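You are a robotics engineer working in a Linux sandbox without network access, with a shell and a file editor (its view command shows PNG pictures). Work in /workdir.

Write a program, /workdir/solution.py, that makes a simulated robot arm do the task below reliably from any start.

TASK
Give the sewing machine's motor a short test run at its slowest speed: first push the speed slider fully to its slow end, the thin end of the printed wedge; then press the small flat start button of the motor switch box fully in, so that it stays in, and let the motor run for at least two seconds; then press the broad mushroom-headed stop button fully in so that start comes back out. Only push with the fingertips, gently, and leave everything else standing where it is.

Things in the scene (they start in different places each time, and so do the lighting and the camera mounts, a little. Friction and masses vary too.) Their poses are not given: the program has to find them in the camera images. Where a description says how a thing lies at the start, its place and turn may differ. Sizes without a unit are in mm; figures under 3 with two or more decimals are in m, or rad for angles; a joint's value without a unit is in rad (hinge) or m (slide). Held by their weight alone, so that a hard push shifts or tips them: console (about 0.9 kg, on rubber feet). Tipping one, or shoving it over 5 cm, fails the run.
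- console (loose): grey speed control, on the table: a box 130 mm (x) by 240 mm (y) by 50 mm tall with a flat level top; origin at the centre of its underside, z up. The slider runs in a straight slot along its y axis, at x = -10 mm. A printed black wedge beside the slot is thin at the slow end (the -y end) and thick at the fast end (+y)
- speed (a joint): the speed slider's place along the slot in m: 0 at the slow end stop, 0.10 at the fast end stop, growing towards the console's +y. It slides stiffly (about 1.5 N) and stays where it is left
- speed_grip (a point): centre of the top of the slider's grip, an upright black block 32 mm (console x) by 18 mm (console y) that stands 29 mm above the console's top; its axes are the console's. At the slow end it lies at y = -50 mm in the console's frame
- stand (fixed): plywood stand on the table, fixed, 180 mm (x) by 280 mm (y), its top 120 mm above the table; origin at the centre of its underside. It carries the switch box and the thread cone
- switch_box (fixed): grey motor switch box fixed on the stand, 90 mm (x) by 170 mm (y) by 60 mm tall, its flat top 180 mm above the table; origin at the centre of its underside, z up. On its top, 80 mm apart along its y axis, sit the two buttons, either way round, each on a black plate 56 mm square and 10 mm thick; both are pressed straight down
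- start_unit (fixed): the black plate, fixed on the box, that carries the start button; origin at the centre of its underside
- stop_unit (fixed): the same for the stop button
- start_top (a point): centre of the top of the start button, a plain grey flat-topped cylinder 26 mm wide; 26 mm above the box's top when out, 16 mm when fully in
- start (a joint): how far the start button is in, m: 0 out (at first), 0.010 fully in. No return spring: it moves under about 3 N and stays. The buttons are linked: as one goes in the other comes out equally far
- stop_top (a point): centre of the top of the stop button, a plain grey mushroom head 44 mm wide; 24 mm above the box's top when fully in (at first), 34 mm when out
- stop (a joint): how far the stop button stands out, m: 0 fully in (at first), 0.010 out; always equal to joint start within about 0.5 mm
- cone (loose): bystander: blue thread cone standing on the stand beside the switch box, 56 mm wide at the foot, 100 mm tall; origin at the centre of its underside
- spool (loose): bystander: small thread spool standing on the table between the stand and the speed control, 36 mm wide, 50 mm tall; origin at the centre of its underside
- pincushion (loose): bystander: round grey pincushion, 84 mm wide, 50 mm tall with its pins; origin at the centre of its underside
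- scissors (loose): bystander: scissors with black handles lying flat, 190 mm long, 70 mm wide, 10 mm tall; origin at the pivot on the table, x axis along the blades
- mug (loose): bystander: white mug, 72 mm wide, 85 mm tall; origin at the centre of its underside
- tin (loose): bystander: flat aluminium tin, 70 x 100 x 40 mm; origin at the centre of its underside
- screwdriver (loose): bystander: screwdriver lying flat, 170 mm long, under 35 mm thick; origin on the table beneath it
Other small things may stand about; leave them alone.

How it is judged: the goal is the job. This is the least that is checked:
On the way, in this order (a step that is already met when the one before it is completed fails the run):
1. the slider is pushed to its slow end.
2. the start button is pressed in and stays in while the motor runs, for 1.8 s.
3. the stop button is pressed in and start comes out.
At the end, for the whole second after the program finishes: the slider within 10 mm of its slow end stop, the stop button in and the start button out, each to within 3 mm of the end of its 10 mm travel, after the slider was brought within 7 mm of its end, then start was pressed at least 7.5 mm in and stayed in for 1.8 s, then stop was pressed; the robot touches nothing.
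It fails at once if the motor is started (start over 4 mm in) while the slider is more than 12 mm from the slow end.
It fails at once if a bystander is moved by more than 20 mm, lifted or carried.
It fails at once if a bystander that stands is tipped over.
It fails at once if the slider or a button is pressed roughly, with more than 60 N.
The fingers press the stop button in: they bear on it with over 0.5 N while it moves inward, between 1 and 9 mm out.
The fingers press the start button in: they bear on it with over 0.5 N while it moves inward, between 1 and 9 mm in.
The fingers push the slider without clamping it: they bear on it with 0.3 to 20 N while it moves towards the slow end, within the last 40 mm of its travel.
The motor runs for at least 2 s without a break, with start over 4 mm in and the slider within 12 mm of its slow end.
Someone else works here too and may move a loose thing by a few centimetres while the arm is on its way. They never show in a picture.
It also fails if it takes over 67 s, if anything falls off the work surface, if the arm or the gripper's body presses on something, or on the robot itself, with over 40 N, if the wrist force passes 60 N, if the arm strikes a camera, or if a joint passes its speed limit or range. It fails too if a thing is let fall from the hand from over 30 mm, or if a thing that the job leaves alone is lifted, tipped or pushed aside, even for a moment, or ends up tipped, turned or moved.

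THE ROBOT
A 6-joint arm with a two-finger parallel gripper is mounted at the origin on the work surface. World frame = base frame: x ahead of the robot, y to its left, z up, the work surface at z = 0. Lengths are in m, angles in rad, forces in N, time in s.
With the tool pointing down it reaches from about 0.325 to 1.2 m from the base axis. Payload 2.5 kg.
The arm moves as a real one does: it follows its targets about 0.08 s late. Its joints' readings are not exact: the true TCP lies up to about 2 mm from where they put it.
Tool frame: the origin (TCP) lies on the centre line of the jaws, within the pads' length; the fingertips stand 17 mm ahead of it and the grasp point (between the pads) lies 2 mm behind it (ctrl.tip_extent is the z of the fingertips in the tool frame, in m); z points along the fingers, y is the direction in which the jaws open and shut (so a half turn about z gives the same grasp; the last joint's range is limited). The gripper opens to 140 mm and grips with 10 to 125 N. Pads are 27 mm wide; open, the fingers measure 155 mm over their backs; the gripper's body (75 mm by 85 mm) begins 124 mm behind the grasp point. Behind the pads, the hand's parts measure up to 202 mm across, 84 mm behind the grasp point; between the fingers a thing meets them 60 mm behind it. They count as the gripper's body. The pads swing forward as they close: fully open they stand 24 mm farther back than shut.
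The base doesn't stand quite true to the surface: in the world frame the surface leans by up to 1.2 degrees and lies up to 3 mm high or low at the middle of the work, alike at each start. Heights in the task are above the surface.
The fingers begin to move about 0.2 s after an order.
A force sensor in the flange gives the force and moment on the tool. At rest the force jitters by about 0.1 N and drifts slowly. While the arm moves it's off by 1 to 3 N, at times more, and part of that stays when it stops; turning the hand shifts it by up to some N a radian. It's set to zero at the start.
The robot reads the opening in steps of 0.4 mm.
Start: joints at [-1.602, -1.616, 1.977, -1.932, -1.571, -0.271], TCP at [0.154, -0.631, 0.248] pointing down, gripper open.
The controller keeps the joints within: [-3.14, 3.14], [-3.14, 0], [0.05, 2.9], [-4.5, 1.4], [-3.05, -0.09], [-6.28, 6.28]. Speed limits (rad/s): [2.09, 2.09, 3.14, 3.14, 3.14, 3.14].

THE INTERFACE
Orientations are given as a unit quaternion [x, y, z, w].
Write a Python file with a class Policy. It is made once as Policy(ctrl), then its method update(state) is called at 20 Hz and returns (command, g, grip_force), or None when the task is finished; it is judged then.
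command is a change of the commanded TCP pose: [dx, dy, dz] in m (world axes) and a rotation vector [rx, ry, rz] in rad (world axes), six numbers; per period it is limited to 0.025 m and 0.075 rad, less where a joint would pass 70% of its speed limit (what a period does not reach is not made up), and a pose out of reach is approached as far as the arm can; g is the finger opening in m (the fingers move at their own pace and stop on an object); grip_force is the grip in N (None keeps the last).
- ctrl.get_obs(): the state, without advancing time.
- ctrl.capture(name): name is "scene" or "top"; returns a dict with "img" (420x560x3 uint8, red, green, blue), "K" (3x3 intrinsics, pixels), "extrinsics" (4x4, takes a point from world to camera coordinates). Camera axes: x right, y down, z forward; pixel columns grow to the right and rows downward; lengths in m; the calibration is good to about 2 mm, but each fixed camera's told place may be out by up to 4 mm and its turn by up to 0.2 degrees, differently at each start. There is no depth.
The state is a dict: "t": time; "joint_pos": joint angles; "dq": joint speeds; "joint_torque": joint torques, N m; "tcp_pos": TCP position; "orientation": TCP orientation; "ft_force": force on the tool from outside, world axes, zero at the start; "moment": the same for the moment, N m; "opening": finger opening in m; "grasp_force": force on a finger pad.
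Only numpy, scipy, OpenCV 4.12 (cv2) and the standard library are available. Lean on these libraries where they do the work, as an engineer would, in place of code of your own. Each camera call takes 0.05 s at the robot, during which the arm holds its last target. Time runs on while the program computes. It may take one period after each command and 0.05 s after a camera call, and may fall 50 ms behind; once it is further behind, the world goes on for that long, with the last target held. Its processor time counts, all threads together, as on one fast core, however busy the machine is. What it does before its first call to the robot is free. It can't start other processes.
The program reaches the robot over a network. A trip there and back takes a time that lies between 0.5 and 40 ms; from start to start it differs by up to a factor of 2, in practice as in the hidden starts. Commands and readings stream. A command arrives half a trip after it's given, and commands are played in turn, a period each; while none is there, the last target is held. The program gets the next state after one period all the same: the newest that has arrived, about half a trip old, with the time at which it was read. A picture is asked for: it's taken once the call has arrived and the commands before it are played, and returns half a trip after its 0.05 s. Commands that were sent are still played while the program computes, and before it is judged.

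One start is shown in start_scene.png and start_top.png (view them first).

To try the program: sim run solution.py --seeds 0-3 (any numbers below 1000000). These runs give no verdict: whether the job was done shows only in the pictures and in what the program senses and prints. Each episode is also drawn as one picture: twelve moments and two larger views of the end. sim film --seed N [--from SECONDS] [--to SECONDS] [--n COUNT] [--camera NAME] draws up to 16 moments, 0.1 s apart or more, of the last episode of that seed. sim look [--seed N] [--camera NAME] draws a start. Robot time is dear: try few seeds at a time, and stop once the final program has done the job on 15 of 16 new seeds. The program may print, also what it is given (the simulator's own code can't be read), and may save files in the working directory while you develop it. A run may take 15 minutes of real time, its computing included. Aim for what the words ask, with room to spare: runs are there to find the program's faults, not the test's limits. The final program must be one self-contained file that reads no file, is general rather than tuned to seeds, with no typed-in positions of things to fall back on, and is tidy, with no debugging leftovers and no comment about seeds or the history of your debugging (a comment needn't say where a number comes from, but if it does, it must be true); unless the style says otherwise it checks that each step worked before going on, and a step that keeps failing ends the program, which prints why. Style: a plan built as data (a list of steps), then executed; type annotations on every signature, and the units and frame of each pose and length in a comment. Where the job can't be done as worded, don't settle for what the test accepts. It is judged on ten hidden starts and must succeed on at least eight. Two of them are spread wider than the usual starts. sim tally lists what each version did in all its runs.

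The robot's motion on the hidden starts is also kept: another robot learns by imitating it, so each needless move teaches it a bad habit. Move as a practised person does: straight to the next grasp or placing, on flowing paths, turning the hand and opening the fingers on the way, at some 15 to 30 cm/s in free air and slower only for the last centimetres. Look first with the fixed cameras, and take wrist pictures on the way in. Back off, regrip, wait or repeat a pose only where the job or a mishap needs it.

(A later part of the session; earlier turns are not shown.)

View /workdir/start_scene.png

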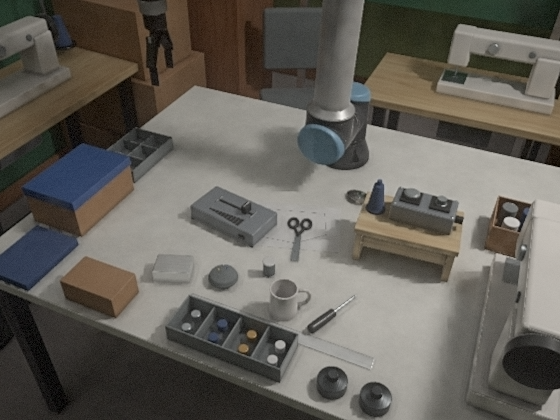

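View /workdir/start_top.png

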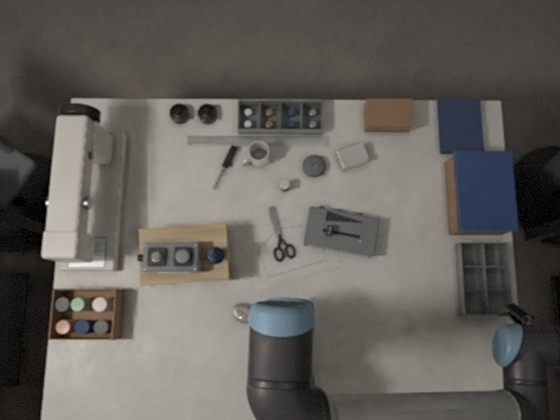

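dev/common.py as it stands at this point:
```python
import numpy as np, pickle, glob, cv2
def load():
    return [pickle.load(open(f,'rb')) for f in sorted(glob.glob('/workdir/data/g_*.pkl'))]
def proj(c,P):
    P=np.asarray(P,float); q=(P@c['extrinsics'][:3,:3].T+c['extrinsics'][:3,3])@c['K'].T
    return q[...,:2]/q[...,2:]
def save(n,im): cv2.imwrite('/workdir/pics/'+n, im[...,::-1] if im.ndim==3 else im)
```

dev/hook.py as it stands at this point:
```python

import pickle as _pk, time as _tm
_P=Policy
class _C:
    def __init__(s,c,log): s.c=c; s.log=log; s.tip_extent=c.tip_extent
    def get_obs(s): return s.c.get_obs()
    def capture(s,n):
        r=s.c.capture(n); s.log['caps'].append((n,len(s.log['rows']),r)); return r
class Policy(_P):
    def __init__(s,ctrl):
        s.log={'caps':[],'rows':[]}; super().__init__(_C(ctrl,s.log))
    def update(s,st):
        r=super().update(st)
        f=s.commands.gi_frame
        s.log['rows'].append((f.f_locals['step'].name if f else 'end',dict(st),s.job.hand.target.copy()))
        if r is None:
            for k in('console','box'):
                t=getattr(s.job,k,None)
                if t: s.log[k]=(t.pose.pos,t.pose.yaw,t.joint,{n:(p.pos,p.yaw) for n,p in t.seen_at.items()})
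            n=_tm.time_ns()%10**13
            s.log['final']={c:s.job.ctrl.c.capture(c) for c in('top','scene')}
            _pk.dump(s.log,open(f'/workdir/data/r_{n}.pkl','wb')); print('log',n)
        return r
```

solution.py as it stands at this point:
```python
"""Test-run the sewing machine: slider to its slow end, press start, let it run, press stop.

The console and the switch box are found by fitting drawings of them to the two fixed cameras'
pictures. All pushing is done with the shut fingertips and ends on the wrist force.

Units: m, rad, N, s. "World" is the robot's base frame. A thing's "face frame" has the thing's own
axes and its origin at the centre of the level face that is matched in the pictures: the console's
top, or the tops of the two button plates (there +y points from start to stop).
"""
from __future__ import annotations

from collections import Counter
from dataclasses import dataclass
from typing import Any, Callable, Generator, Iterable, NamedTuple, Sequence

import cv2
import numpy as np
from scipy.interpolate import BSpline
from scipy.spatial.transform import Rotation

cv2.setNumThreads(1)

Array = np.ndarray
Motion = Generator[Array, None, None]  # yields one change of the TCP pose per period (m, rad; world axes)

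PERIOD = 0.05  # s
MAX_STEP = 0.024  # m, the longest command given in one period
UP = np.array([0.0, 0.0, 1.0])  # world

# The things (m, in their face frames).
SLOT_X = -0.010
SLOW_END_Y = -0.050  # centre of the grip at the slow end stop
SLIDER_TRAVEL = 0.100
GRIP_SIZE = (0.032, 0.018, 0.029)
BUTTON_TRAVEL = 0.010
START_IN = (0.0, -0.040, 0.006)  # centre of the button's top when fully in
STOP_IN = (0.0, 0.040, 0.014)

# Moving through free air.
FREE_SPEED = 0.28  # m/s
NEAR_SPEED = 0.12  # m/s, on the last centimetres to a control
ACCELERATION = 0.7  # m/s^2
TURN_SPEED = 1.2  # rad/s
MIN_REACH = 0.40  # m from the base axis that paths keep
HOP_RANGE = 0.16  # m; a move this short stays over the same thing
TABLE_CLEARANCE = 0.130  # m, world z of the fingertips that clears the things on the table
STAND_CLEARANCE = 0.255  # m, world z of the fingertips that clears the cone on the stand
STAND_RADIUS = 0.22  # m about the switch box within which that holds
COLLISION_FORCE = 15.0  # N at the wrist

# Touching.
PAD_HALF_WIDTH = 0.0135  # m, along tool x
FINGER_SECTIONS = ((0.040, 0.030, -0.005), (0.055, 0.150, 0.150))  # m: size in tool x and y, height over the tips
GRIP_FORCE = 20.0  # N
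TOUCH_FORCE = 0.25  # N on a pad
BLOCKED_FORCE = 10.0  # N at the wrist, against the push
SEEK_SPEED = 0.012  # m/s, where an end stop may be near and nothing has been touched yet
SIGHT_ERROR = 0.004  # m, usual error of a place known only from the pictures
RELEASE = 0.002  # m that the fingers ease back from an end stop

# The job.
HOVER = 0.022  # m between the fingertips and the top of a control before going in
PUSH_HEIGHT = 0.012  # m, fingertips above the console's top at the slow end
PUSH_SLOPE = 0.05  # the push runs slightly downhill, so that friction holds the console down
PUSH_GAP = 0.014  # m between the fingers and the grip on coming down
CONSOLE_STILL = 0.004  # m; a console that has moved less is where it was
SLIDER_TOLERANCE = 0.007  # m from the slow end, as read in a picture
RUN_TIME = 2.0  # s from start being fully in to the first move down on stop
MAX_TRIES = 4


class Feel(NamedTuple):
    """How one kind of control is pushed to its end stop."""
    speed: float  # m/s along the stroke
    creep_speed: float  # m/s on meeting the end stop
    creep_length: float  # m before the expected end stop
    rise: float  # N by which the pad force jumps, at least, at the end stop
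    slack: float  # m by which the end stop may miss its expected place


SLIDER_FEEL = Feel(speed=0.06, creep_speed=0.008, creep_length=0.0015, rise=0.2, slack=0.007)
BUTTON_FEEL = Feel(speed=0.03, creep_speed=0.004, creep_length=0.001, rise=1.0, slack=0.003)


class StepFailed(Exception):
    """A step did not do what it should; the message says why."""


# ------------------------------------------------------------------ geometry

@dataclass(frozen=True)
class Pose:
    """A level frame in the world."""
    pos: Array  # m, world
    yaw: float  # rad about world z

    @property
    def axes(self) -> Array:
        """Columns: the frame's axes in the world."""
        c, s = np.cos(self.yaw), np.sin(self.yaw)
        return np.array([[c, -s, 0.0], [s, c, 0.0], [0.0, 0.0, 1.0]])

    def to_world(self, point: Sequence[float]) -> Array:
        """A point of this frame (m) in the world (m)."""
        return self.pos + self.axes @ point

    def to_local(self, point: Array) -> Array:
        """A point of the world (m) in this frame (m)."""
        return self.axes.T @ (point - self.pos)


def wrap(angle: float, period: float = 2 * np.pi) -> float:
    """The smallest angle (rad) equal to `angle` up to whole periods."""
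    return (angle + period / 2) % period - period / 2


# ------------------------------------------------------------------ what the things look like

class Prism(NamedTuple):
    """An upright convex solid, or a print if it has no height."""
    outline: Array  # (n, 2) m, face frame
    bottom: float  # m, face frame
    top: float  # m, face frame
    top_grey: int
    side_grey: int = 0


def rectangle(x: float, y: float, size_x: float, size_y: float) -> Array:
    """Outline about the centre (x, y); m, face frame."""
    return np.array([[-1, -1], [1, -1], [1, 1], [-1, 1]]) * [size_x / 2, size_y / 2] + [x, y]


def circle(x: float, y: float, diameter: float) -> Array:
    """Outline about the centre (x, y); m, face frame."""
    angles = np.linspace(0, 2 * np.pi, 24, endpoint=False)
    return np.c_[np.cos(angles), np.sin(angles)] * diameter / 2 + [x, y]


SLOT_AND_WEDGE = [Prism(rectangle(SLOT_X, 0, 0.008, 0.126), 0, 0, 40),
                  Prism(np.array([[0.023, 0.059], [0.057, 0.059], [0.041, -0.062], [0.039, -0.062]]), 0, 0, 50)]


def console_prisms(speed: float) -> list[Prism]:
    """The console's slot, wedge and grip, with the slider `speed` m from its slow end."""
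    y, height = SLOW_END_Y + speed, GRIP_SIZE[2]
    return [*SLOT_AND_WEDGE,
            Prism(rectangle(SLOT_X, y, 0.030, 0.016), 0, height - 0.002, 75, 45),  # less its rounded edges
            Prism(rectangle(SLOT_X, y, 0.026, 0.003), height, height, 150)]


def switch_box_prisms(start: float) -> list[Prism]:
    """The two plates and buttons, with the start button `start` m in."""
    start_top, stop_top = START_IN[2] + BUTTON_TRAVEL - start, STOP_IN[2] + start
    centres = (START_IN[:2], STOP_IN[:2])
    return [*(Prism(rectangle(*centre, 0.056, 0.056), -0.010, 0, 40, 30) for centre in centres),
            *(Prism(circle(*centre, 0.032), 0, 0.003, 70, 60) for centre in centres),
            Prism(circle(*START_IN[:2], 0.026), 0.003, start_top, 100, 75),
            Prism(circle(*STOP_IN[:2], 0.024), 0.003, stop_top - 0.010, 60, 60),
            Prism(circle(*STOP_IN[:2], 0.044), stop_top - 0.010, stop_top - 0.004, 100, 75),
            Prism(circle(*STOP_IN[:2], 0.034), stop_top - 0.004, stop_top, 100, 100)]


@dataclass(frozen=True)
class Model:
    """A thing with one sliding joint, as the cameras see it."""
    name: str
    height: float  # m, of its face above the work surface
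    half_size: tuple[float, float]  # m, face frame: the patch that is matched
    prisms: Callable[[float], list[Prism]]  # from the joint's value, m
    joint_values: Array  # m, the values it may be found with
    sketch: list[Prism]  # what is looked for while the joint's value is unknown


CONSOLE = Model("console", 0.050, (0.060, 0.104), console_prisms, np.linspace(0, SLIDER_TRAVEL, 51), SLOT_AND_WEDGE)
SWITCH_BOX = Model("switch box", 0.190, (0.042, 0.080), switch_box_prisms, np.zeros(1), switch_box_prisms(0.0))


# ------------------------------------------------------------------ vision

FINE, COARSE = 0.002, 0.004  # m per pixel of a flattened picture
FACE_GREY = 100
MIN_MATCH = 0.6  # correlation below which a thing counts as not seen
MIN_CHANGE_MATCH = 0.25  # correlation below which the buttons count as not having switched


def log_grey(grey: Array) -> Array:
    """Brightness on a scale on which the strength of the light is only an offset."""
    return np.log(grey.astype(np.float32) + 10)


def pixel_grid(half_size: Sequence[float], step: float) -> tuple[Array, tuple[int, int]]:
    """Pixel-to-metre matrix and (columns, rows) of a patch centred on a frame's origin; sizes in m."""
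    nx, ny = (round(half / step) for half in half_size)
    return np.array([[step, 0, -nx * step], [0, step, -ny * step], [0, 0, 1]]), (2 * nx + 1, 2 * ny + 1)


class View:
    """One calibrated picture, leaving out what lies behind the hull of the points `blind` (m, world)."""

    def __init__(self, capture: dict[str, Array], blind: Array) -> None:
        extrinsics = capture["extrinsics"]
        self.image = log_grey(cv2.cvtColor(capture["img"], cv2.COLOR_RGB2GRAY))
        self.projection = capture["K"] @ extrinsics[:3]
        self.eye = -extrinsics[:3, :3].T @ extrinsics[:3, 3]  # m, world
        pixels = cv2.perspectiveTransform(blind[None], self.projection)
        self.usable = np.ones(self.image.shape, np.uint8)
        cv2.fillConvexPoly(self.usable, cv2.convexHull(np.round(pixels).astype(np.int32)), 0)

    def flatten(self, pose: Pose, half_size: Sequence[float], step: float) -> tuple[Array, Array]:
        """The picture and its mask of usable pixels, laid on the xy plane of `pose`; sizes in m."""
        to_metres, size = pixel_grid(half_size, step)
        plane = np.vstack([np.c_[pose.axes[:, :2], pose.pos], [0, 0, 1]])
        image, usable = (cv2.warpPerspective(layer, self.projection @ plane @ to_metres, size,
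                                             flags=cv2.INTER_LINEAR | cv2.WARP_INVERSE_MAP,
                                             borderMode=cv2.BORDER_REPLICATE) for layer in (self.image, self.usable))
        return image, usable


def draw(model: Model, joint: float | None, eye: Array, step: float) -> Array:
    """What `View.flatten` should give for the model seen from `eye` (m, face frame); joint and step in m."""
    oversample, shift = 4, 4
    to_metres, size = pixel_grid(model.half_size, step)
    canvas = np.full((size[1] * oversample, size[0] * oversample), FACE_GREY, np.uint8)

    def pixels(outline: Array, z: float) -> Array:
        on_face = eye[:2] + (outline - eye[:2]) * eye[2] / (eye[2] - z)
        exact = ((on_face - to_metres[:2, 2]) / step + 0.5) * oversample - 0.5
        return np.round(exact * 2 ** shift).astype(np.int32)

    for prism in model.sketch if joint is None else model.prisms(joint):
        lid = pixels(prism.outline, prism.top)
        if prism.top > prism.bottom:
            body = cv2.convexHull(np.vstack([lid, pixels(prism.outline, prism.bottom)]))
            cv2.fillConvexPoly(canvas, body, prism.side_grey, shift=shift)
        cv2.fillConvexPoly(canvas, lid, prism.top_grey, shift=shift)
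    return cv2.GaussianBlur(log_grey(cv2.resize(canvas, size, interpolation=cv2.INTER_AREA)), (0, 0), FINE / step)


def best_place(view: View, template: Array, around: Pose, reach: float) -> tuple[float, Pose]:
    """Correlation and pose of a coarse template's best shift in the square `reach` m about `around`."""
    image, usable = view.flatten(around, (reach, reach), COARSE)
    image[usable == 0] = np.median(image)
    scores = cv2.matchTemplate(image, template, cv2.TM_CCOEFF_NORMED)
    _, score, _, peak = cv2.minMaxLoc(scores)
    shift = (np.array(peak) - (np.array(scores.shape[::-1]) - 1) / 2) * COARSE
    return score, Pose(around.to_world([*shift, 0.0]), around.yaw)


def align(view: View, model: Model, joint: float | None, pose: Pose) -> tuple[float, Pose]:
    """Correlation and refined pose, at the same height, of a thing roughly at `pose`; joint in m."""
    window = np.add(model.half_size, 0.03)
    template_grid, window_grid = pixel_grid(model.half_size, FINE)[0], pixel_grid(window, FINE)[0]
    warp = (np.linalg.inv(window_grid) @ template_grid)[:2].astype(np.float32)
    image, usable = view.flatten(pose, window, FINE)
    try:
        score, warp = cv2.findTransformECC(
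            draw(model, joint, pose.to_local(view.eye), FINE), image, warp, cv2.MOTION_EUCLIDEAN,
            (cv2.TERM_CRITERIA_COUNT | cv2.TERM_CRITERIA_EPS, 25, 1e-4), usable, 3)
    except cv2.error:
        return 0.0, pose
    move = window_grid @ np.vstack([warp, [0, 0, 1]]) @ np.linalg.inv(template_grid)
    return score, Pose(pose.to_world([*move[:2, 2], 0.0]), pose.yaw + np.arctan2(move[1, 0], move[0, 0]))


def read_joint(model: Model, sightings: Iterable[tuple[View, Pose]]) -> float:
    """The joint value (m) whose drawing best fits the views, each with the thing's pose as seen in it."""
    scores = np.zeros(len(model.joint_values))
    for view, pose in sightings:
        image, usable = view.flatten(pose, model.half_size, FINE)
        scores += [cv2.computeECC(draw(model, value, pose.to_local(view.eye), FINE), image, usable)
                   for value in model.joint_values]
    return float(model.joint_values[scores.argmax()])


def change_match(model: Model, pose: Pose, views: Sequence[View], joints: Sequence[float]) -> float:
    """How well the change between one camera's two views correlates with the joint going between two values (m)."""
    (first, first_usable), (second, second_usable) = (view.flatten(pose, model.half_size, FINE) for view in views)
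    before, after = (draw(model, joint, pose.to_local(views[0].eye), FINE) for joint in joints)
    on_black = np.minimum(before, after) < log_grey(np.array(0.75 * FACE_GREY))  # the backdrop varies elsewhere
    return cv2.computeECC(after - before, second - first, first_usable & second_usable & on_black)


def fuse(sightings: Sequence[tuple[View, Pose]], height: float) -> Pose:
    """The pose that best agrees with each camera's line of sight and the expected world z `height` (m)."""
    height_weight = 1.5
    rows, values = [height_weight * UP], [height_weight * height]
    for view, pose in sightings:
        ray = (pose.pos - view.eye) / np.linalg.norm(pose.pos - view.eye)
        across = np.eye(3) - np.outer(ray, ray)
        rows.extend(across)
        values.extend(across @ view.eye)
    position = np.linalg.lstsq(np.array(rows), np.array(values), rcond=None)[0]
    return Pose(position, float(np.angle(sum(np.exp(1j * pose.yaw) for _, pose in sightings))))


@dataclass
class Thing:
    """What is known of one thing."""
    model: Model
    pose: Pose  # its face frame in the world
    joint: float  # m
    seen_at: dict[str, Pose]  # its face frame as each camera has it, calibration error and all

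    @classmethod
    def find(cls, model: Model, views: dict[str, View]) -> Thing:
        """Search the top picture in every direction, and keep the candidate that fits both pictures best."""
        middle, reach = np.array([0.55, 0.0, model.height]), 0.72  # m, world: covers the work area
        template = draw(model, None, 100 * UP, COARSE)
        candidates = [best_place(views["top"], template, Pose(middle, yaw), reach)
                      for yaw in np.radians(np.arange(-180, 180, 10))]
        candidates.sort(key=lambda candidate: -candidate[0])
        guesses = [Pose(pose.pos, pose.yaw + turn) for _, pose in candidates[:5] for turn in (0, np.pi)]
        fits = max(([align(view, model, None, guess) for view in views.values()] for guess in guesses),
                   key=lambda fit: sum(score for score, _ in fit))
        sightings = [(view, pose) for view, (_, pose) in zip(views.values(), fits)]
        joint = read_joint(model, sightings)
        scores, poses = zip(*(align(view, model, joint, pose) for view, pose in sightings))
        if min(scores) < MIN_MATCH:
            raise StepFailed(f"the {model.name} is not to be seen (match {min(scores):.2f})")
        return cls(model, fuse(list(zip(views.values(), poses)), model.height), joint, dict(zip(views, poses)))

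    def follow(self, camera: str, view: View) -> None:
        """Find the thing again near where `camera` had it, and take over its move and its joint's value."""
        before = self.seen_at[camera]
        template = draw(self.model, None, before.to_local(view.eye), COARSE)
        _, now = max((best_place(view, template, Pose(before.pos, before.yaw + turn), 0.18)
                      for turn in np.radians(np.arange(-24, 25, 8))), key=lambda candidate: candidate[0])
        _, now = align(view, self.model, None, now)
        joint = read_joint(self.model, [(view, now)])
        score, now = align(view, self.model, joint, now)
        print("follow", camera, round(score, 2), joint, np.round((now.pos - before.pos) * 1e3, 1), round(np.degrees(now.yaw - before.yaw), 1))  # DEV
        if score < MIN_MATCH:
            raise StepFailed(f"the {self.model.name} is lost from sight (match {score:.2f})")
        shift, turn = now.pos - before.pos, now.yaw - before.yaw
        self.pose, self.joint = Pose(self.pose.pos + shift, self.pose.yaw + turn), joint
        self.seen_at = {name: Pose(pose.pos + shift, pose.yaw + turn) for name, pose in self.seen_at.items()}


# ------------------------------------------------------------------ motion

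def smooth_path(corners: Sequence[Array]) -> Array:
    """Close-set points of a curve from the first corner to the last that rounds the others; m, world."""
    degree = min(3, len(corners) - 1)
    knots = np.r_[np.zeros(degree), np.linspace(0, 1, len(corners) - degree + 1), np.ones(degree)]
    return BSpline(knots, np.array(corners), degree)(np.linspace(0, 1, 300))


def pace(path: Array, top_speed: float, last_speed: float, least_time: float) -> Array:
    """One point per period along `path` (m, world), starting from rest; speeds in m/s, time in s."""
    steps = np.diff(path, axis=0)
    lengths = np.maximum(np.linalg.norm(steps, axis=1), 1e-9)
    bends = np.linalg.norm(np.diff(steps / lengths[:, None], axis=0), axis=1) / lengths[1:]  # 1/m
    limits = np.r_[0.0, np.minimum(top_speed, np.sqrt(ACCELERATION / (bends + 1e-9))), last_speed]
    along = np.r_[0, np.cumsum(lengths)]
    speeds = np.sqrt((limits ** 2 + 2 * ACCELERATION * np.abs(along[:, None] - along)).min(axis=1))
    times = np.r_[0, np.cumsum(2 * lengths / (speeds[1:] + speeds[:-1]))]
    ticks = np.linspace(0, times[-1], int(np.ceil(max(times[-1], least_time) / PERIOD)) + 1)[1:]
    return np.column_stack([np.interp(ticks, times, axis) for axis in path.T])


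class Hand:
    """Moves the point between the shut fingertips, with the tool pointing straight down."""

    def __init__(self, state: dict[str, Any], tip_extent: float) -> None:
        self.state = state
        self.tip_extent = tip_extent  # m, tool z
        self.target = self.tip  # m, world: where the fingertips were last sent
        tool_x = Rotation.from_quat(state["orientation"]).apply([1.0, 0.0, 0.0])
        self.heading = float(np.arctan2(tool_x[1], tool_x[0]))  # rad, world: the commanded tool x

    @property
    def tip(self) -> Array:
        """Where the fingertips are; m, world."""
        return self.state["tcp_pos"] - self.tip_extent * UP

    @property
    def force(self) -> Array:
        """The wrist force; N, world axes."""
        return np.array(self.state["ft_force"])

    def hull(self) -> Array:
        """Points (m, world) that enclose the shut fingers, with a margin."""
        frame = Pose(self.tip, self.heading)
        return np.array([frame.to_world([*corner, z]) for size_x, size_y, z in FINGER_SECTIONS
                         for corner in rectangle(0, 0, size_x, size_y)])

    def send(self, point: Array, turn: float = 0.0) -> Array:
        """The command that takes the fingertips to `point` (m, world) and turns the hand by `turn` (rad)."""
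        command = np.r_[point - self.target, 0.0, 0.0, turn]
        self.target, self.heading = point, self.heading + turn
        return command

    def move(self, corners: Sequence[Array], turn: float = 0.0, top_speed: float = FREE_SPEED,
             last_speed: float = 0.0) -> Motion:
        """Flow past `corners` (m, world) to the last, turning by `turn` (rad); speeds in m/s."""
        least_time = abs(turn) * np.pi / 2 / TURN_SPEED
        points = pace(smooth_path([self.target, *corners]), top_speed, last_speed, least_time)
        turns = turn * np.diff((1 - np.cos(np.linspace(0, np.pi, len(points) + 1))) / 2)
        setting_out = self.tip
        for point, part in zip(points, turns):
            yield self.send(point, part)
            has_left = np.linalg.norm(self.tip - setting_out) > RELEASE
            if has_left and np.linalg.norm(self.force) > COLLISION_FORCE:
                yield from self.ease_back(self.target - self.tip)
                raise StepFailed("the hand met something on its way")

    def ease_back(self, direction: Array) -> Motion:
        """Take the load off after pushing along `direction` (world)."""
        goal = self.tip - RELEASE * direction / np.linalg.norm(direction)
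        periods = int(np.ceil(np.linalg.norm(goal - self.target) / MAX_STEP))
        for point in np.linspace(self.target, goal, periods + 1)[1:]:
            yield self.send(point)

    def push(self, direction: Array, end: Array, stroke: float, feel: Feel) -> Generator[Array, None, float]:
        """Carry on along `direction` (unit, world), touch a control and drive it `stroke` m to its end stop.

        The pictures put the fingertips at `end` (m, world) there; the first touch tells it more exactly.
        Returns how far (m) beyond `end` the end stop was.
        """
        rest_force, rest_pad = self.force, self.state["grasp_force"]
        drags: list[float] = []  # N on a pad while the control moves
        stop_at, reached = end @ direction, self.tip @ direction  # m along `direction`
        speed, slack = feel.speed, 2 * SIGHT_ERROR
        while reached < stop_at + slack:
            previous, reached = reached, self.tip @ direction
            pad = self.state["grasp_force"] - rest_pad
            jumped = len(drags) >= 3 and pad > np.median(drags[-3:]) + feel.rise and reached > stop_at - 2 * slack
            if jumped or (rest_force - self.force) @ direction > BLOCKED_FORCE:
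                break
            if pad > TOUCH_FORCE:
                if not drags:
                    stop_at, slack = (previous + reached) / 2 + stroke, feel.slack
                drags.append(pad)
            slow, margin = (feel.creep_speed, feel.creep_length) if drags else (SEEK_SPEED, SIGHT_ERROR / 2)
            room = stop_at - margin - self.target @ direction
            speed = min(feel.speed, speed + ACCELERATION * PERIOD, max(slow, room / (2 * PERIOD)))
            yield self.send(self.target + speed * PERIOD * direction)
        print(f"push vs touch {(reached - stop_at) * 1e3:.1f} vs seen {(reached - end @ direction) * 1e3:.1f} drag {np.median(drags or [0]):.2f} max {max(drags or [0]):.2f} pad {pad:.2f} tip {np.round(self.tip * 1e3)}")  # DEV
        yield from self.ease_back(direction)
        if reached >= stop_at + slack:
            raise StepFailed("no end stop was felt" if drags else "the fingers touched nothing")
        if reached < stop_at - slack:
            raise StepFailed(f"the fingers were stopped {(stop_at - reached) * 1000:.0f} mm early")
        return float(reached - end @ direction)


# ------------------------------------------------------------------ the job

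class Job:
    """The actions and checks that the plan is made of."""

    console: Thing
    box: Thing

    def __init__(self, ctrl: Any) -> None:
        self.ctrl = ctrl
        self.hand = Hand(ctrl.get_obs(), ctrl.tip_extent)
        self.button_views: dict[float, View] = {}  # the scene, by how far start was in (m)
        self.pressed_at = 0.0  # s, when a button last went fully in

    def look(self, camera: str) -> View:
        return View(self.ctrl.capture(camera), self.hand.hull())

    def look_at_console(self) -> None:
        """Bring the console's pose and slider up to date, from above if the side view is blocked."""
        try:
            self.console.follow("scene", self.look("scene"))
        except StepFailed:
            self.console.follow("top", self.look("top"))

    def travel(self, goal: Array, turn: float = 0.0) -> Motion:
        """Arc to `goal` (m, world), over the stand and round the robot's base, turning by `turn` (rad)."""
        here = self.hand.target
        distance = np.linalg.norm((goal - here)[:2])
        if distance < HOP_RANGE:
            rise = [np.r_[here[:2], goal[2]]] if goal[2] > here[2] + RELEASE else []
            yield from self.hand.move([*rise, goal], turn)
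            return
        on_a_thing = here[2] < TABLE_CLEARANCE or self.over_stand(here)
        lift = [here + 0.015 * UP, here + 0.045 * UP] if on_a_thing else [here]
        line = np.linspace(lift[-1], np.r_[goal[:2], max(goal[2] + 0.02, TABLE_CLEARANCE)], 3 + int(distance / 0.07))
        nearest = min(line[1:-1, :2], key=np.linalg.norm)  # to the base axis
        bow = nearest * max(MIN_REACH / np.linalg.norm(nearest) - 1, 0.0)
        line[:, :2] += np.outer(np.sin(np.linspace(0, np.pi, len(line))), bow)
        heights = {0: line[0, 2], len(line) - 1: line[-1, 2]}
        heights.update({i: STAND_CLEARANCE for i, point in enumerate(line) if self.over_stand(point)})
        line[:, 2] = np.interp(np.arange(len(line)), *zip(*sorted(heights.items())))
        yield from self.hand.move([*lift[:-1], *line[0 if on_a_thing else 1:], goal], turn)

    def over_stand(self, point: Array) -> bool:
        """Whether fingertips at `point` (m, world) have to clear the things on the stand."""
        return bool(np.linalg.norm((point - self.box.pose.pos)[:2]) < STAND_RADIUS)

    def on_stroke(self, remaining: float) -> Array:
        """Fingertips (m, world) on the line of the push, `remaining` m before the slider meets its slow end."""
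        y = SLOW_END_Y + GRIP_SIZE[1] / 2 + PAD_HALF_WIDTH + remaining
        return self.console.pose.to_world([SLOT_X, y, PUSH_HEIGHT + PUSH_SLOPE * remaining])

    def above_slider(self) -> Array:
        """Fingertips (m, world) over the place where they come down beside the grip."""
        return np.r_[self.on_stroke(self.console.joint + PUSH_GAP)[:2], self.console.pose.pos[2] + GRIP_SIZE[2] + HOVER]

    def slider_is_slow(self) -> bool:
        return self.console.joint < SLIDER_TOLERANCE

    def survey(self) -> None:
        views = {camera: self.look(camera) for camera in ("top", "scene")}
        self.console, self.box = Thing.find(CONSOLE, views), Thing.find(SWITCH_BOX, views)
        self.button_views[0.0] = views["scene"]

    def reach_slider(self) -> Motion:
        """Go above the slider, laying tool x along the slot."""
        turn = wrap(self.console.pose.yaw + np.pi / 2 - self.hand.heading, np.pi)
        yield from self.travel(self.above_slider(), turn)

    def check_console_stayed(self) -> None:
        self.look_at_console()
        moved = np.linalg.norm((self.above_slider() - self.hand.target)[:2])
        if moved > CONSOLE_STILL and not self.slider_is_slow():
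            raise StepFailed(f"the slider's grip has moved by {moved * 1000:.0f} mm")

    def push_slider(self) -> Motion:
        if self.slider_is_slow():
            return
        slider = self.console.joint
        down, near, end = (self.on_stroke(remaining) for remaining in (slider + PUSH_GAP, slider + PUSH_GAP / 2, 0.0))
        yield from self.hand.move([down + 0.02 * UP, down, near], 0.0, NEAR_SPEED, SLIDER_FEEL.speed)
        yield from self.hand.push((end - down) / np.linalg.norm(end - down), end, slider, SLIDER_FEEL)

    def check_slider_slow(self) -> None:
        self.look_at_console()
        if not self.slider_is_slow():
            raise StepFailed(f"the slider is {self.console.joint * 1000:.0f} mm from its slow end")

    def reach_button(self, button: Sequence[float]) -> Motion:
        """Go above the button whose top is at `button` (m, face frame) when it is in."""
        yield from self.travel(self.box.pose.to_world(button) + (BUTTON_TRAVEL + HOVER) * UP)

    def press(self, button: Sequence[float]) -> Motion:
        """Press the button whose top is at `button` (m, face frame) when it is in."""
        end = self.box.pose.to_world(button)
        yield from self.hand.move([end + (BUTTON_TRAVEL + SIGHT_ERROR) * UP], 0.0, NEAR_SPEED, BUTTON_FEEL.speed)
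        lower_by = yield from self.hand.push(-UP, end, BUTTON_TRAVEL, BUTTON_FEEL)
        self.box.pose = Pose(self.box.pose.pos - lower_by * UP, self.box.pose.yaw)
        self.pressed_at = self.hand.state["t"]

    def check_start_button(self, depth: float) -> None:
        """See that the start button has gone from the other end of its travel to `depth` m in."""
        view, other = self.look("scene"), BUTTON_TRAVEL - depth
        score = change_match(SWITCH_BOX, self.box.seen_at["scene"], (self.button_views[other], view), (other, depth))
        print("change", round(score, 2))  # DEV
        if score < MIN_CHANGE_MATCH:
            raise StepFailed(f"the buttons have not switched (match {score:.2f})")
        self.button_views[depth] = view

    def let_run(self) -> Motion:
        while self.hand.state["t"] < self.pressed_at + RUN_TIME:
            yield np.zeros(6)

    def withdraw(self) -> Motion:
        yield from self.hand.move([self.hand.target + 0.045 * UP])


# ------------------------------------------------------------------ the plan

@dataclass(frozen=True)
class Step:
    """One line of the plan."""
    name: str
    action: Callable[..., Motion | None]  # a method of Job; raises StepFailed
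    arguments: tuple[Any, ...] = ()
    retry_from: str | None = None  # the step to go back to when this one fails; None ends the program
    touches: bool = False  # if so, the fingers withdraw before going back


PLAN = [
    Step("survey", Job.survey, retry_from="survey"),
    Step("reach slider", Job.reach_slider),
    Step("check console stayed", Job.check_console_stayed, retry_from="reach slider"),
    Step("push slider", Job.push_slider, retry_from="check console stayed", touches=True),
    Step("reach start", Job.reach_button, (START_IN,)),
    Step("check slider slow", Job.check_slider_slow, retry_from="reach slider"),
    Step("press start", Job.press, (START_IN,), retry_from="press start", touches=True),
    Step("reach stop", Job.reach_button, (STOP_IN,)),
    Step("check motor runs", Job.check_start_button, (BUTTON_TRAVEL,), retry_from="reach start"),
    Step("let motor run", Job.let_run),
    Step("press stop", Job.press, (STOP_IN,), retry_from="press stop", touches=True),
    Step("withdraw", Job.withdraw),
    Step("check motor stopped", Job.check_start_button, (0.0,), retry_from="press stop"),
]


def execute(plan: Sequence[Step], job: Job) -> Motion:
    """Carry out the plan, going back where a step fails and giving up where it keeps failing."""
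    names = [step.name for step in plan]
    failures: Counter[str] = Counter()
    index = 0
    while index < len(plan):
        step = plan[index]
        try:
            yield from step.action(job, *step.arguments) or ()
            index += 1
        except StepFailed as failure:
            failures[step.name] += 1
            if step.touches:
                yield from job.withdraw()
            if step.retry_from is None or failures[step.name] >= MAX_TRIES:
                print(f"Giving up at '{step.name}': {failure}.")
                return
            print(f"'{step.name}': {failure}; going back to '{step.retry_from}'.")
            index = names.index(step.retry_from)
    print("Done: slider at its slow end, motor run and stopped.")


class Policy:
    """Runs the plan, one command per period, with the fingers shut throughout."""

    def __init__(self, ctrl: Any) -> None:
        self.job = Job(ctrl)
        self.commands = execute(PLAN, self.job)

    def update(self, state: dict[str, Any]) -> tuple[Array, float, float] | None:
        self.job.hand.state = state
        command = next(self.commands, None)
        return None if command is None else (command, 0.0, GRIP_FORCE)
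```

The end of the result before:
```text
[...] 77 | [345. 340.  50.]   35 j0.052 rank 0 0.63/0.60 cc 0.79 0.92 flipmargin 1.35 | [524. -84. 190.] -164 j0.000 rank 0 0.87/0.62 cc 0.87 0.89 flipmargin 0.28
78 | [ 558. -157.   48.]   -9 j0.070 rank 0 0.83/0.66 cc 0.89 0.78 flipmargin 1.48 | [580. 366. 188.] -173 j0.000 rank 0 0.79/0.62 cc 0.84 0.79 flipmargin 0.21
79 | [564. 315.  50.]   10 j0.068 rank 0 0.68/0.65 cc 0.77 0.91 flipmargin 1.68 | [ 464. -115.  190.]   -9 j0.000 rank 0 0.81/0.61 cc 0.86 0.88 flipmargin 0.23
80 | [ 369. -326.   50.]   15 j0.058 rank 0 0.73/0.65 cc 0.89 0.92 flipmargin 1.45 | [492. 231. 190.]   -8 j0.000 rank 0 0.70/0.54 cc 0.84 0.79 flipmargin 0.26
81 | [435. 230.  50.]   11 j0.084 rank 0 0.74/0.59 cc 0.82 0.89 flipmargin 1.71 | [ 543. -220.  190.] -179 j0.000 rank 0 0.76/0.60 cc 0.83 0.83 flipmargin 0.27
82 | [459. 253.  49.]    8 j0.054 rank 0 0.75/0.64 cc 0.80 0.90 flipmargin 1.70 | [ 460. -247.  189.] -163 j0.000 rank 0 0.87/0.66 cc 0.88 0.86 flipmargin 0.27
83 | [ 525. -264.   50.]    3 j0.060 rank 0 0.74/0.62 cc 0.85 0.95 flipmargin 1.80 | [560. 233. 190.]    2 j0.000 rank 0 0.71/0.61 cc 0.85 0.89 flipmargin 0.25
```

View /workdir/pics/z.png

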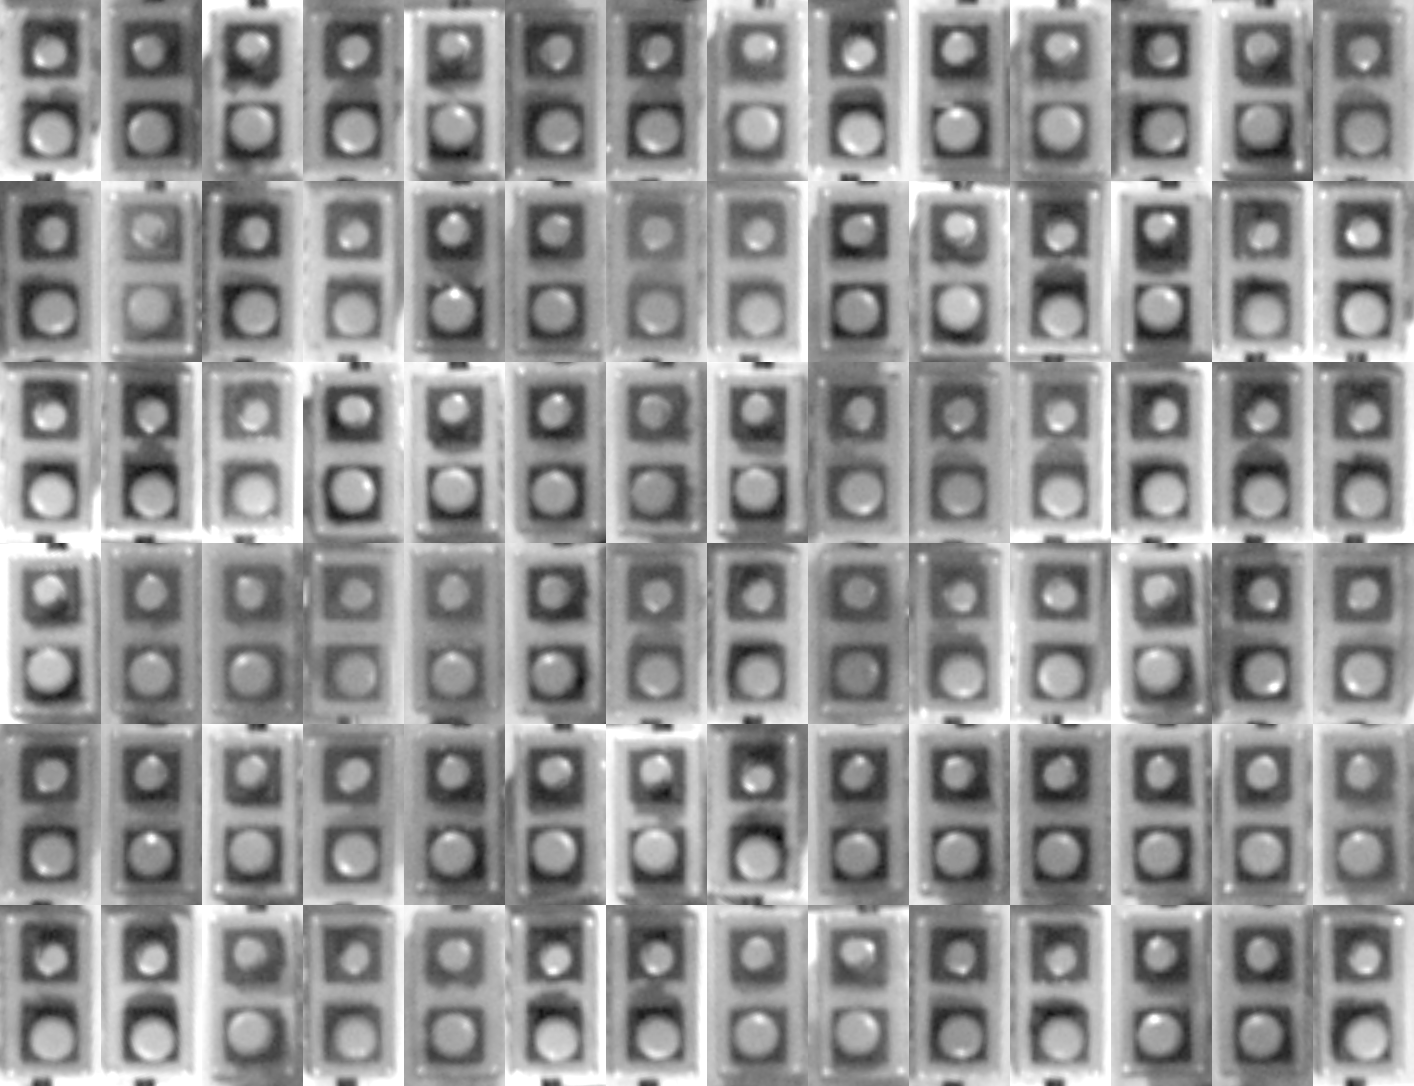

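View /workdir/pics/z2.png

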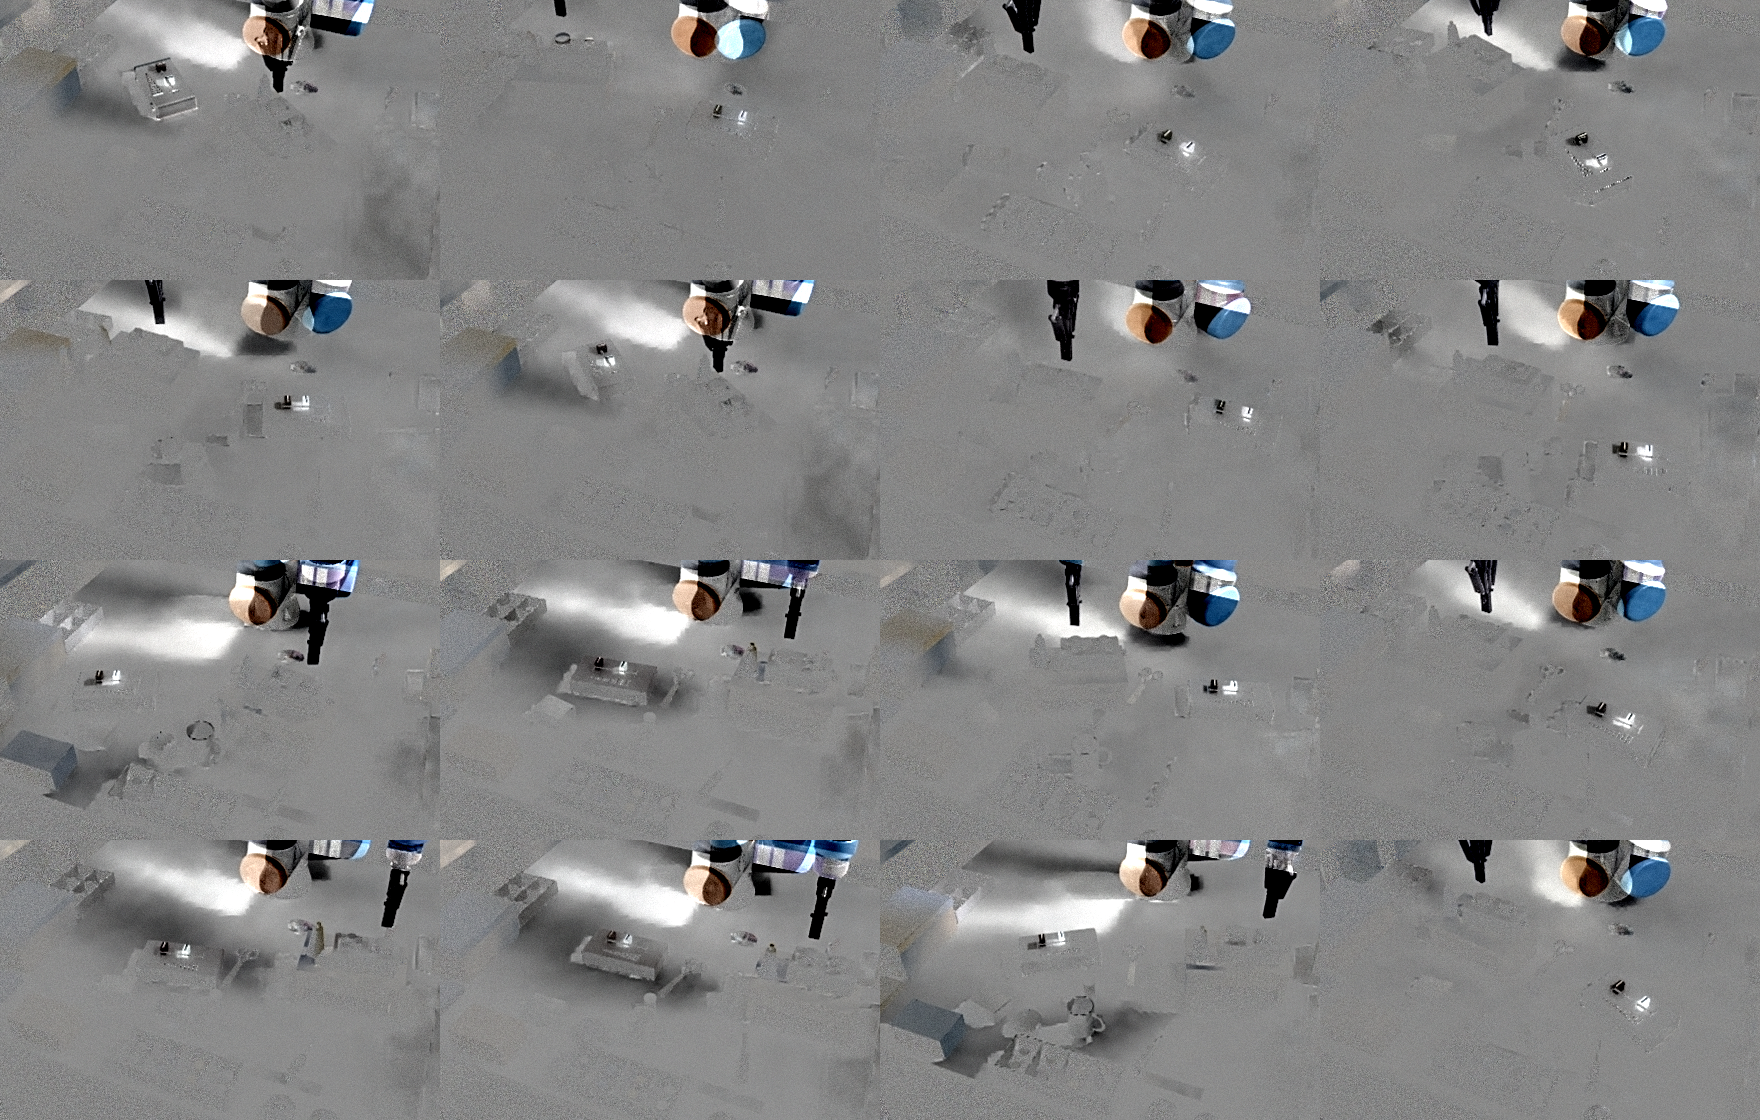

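```bash
cd /workdir/dev; cat > t9.py <<'E'
import sys; sys.path.insert(0,'/workdir')
from common import *; from solution import *; import time
D=load(); V=[]
for d in D:
    h=Hand(d['obs'],.017).hull(); v={n:View(d[n][0],h) for n in('top','scene')}
    V.append((v,[Thing.find(M,v) for M in (CONSOLE,SWITCH_BOX)]))
def test(sig,eye,step=10):
  for k,M in enumerate((CONSOLE,SWITCH_BOX)):
    m=[]
    hp=(lambda x:x-cv2.GaussianBlur(x,(0,0),sig,borderType=cv2.BORDER_REFLECT)) if sig else (lambda x:x)
    for v,th in V:
        good=bad=0
        for y in np.radians(np.arange(-180,180,step)):
            a=Pose(np.array([.55,0,M.height]),y); t=hp(draw(M,None,a.to_local(v['top'].eye) if eye else 100*UP,COARSE))
            sc=cv2.matchTemplate(hp(v['top'].flatten(a,(.72,.72),COARSE)[0]),t,cv2.TM_CCOEFF_NORMED)
            _,s,_,pk=cv2.minMaxLoc(sc); p=a.to_world([*((np.array(pk)-(np.array(sc.shape[::-1])-1)/2)*COARSE),0])
            if np.linalg.norm((p-th[k].pose.pos)[:2])<.025: good=max(good,s)
            else: bad=max(bad,s)
        m.append(good-bad)
    print(sig,eye,step,M.name,np.round(np.sort(m)[:5],2),np.round(np.median(m),2))
test(0,0);test(0,1);test(5,1);test(3,1);test(3,1,6)
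E
python3 t9.py
```

```text
0 0 10 console [0.01 0.01 0.02 0.03 0.03] 0.14
0 0 10 switch box [-0.03  0.03  0.04  0.05  0.06] 0.17
0 1 10 console [0.01 0.01 0.02 0.03 0.03] 0.14
0 1 10 switch box [-0.01  0.05  0.05  0.06  0.07] 0.18
5 1 10 console [0.01 0.02 0.03 0.03 0.05] 0.14
5 1 10 switch box [0.03 0.08 0.08 0.09 0.09] 0.17
3 1 10 console [-0.   -0.    0.02  0.02  0.03] 0.16
3 1 10 switch box [0.05 0.1  0.1  0.1  0.11] 0.18
3 1 6 console [0.03 0.07 0.08 0.08 0.08] 0.18
3 1 6 switch box [0.1  0.13 0.14 0.14 0.14] 0.2
```

```bash
cd /workdir; python3 - <<'E'
s=open('solution.py').read()
def rep(a,b):
    global s
    assert s.count(a)==1,(s.count(a),a)
    s=s.replace(a,b)
a=s.index('def best_place'); b=s.index('def align')
s=s[:a]+'''def best_place(view: View, model: Model, around: Pose, reach: float) -> tuple[float, Pose]:
    """Correlation and pose of the model's best shift in the square that reaches `reach` m from `around`."""
    image, usable = view.flatten(around, (reach, reach), COARSE)
    image[usable == 0] = np.median(image[::4, ::4])
    template = draw(model, None, around.to_local(view.eye), COARSE)
    image, template = (layer - cv2.GaussianBlur(layer, (0, 0), DETAIL / COARSE) for layer in (image, template))
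    scores = cv2.matchTemplate(image, template, cv2.TM_CCOEFF_NORMED)
    _, score, _, peak = cv2.minMaxLoc(scores)
    shift = (np.array(peak) - (np.array(scores.shape[::-1]) - 1) / 2) * COARSE
    return score, Pose(around.to_world([*shift, 0.0]), around.yaw)


'''+s[b:]
rep("FACE_GREY = 100\n","DETAIL = 0.012  # m; shading broader than this is ignored in searching\nFACE_GREY = 100\n")
rep('''        template = draw(model, None, 100 * UP, COARSE)
''','')
rep('views["top"], template, Pose','views["top"], model, Pose')
rep("np.arange(-180, 180, 10)","np.arange(-180, 180, 6)")
rep("candidates[:5]","candidates[:8]")
rep('''        template = draw(self.model, None, before.to_local(view.eye), COARSE)
''','')
rep("best_place(view, template, Pose(before.pos, before.yaw + turn), 0.18)","best_place(view, self.model, Pose(before.pos, before.yaw + turn), 0.20)")
rep("np.arange(-24, 25, 8)","np.arange(-30, 31, 6)")
rep("min(feel.speed, speed + ACCELERATION * PERIOD, max(","min(speed, max(")
rep('''        self.pressed_at = 0.0''','''        self.motor_may_run = False
        self.pressed_at = 0.0''')
rep('''        end = self.box.pose.to_world(button)
''','''        end, self.motor_may_run = self.box.pose.to_world(button), True
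''')
rep('''        self.pressed_at = self.hand.state["t"]
''','''        self.pressed_at, self.motor_may_run = self.hand.state["t"], button == START_IN
''')
rep(''']


def execute(plan: Sequence[Step], job: Job) -> Motion:
    """Carry out the plan, going back where a step fails and giving up where it keeps failing."""''',''']

SHUTDOWN = [
    Step("reach stop", Job.reach_button, (STOP_IN,)),
    Step("press stop", Job.press, (STOP_IN,), touches=True),
    Step("withdraw", Job.withdraw),
]


def execute(plan: Sequence[Step], job: Job) -> Generator[Array, None, bool]:
    """Carry out the plan, going back where a step fails. Returns False where one keeps failing."""''')
rep('''{failure}.")
                return
''','''{failure}.")
                return False
''')
rep('''    print("Done: slider at its slow end, motor run and stopped.")
''','''    return True


def run(job: Job) -> Motion:
    """Do the job; if it has to be given up, try not to leave the motor running."""
    if (yield from execute(PLAN, job)):
        print("Done: slider at its slow end, motor run and stopped.")
    elif job.motor_may_run and (yield from execute(SHUTDOWN, job)):
        print("The motor was stopped.")
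''')
rep("self.commands = execute(PLAN, self.job)","self.commands = run(self.job)")
open('solution.py','w').write(s)
h=open('dev/hook.py').read().replace("f=s.commands.gi_frame","f=s.commands.gi_yieldfrom; f=f.gi_frame if f else None")
open('dev/hook.py','w').write(h)
E
cd dev; python3 t8.py | awk '{print}' > t8.out; grep -c FAIL t8.out; grep -v 'rank 0.*rank 0' t8.out; sed -n '1,3p;25p' t8.out; cd ..
cat > dev/fa.py <<'E'

def _shift(t,d,a):
    t.pose=Pose(t.pose.pos+d,t.pose.yaw+a); t.seen_at={n:Pose(p.pos+d,p.yaw+a) for n,p in t.seen_at.items()}
def _once(f):
    n=[0]
    def g(job):
        n[0]+=1
        if n[0]==1: f(job)
    return g
PLAN.insert(1,Step('inj',_once(lambda j:_shift(j.console,np.array([.03,-.03,0]),.2))))
E
cat > dev/fb.py <<'E'
PLAN.pop(1)
PLAN.insert(3,Step('inj',_once(lambda j:_shift(j.console,np.array([-.035,0,0]),0))))
def _f(j): raise StepFailed('injected')
PLAN.insert([s.name for s in PLAN].index('let motor run'),Step('inj2',_once(_f),retry_from='reach start'))
E
cat solution.py dev/fa.py dev/hook.py > dev/runa.py; cat solution.py dev/fa.py dev/fb.py dev/hook.py > dev/runb.py; sim run dev/runa.py --seeds 2,206| grep -v drawn; sim run dev/runb.py --seeds 253| grep -v drawn
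```

```text
0
seed 2: ran (16.49 s, 0.83 s of it while the program computed)
  peaks (forces smoothed over 0.04 s; joint_speed as a share of its limit): {'wrist_N': 8.82, 'joint_speed': 0.32}
  printed:
    follow scene 0.96 0.07 [-29.5  31.1   0. ] -11.6
    'check console stayed': the slider's grip has moved by 31 mm; going back to 'reach slider'.
    follow scene 0.94 0.07 [-0.6 -1.   0. ] 0.3
    push vs touch 4.7 vs seen 7.6 drag 0.93 max 0.94 pad 2.07 tip [ 382. -303.   61.]
    follow scene 0.95 0.002 [-1.2 -1.6  0. ] 0.4
    push vs touch -0.4 vs seen 0.6 drag 1.37 max 1.53 pad 3.18 tip [618. 201. 196.]
    change 0.69
    push vs touch -0.1 vs seen 0.9 drag 1.35 max 1.52 pad 3.08 tip [570. 137. 203.]
    change 0.73
    Done: slider at its slow end, motor run and stopped.
    log 8669290511503
seed 206: ran (17.06 s, 0.73 s of it while the program computed)
  peaks (forces smoothed over 0.04 s; joint_speed as a share of its limit): {'wrist_N': 10.13, 'joint_speed': 0.27}
  printed:
    follow scene 0.92 0.08600000000000001 [-30.1  30.    0. ] -11.5
    'check console stayed': the slider's grip has moved by 49 mm; going back to 'reach slider'.
    follow scene 0.89 0.08600000000000001 [ 0.3 -0.3  0. ] 0.3
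    push vs touch 2.1 vs seen 2.4 drag 0.93 max 0.94 pad 3.66 tip [ 665. -137.   62.]
    follow scene 0.89 0.002 [ 1.5 -1.3  0. ] -0.1
    push vs touch 0.3 vs seen 3.1 drag 1.34 max 1.53 pad 2.67 tip [376. 314. 192.]
    change 0.74
    push vs touch -0.4 vs seen 0.9 drag 1.43 max 1.92 pad 3.90 tip [332. 381. 199.]
    change 0.74
    Done: slider at its slow end, motor run and stopped.
    log 8669636729368
2 run
seed 253: ran (28.02 s, 0.78 s of it while the program computed)
  peaks (forces smoothed over 0.04 s; joint_speed as a share of its limit): {'wrist_N': 25.95, 'joint_speed': 0.27}
  printed:
    follow scene 0.82 0.074 [-0.4 -3.8  0. ] 0.6
    push vs touch 8.3 vs seen 8.3 drag 0.00 max 0.00 pad 0.00 tip [ 507. -195.   60.]
    'push slider': the fingers touched nothing; going back to 'check console stayed'.
    follow scene 0.79 0.07200000000000001 [35.2  2.3  0. ] -0.2
    'check console stayed': the slider's grip has moved by 106 mm; going back to 'reach slider'.
    follow scene 0.81 0.07200000000000001 [-0.3 -1.2  0. ] 0.0
    push vs touch -1.5 vs seen -7.5 drag 0.93 max 0.93 pad 1.95 tip [ 545. -178.   61.]
    follow scene 0.77 0.004 [-0.2 -1.7  0. ] 0.1
    push vs touch -0.0 vs seen -0.4 drag 1.37 max 1.54 pad 3.28 tip [575. 405. 195.]
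    change 0.65
    'inj2': injected; going back to 'reach start'.
    follow scene 0.77 0.006 [-0.3 -1.8  0. ] 0.1
    push vs touch -9.6 vs seen 0.2 drag 3.87 max 3.87 pad 8.81 tip [575. 405. 195.]
    'press start': the fingers were stopped 10 mm early; going back to 'press start'.
    push vs touch -9.6 vs seen 0.2 drag 3.87 max 3.87 pad 8.81 tip [575. 405. 195.]
    'press start': the fingers were stopped 10 mm early; going back to 'press start'.
    push vs touch -9.6 vs seen 0.2 drag 3.87 max 3.87 pad 8.81 tip [575. 405. 195.]
    'press start': the fingers were stopped 10 mm early; going back to 'press start'.
    push vs touch -9.6 vs seen 0.2 drag 3.87 max 3.87 pad 8.81 tip [575. 405. 195.]
    Giving up at 'press start': the fingers were stopped 10 mm early.
    push vs touch 0.4 vs seen -0.0 drag 1.33 max 1.53 pad 3.34 tip [585. 326. 203.]
    The motor was stopped.
    log 8707875639741
1 run
Traceback (most recent call last):
  File "/workdir/dev/t8.py", line 10, in <module>
    c=sorted([best_place(v['top'],t,Pose(np.array([.55,0,M.height]),y),.72) for y in np.radians(np.arange(-180,180,10))],key=lambda a:-a[0])
              ~~~~~~~~~~^^^^^^^^^^^^^^^^^^^^^^^^^^^^^^^^^^^^^^^^^^^^^^^^^^^
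  File "/workdir/solution.py", line 244, in best_place
    template = draw(model, None, around.to_local(view.eye), COARSE)
  File "/workdir/solution.py", line 223, in draw
    to_metres, size = pixel_grid(model.half_size, step)
                                 ^^^^^^^^^^^^^^^
AttributeError: 'numpy.ndarray' object has no attribute 'half_size'
```

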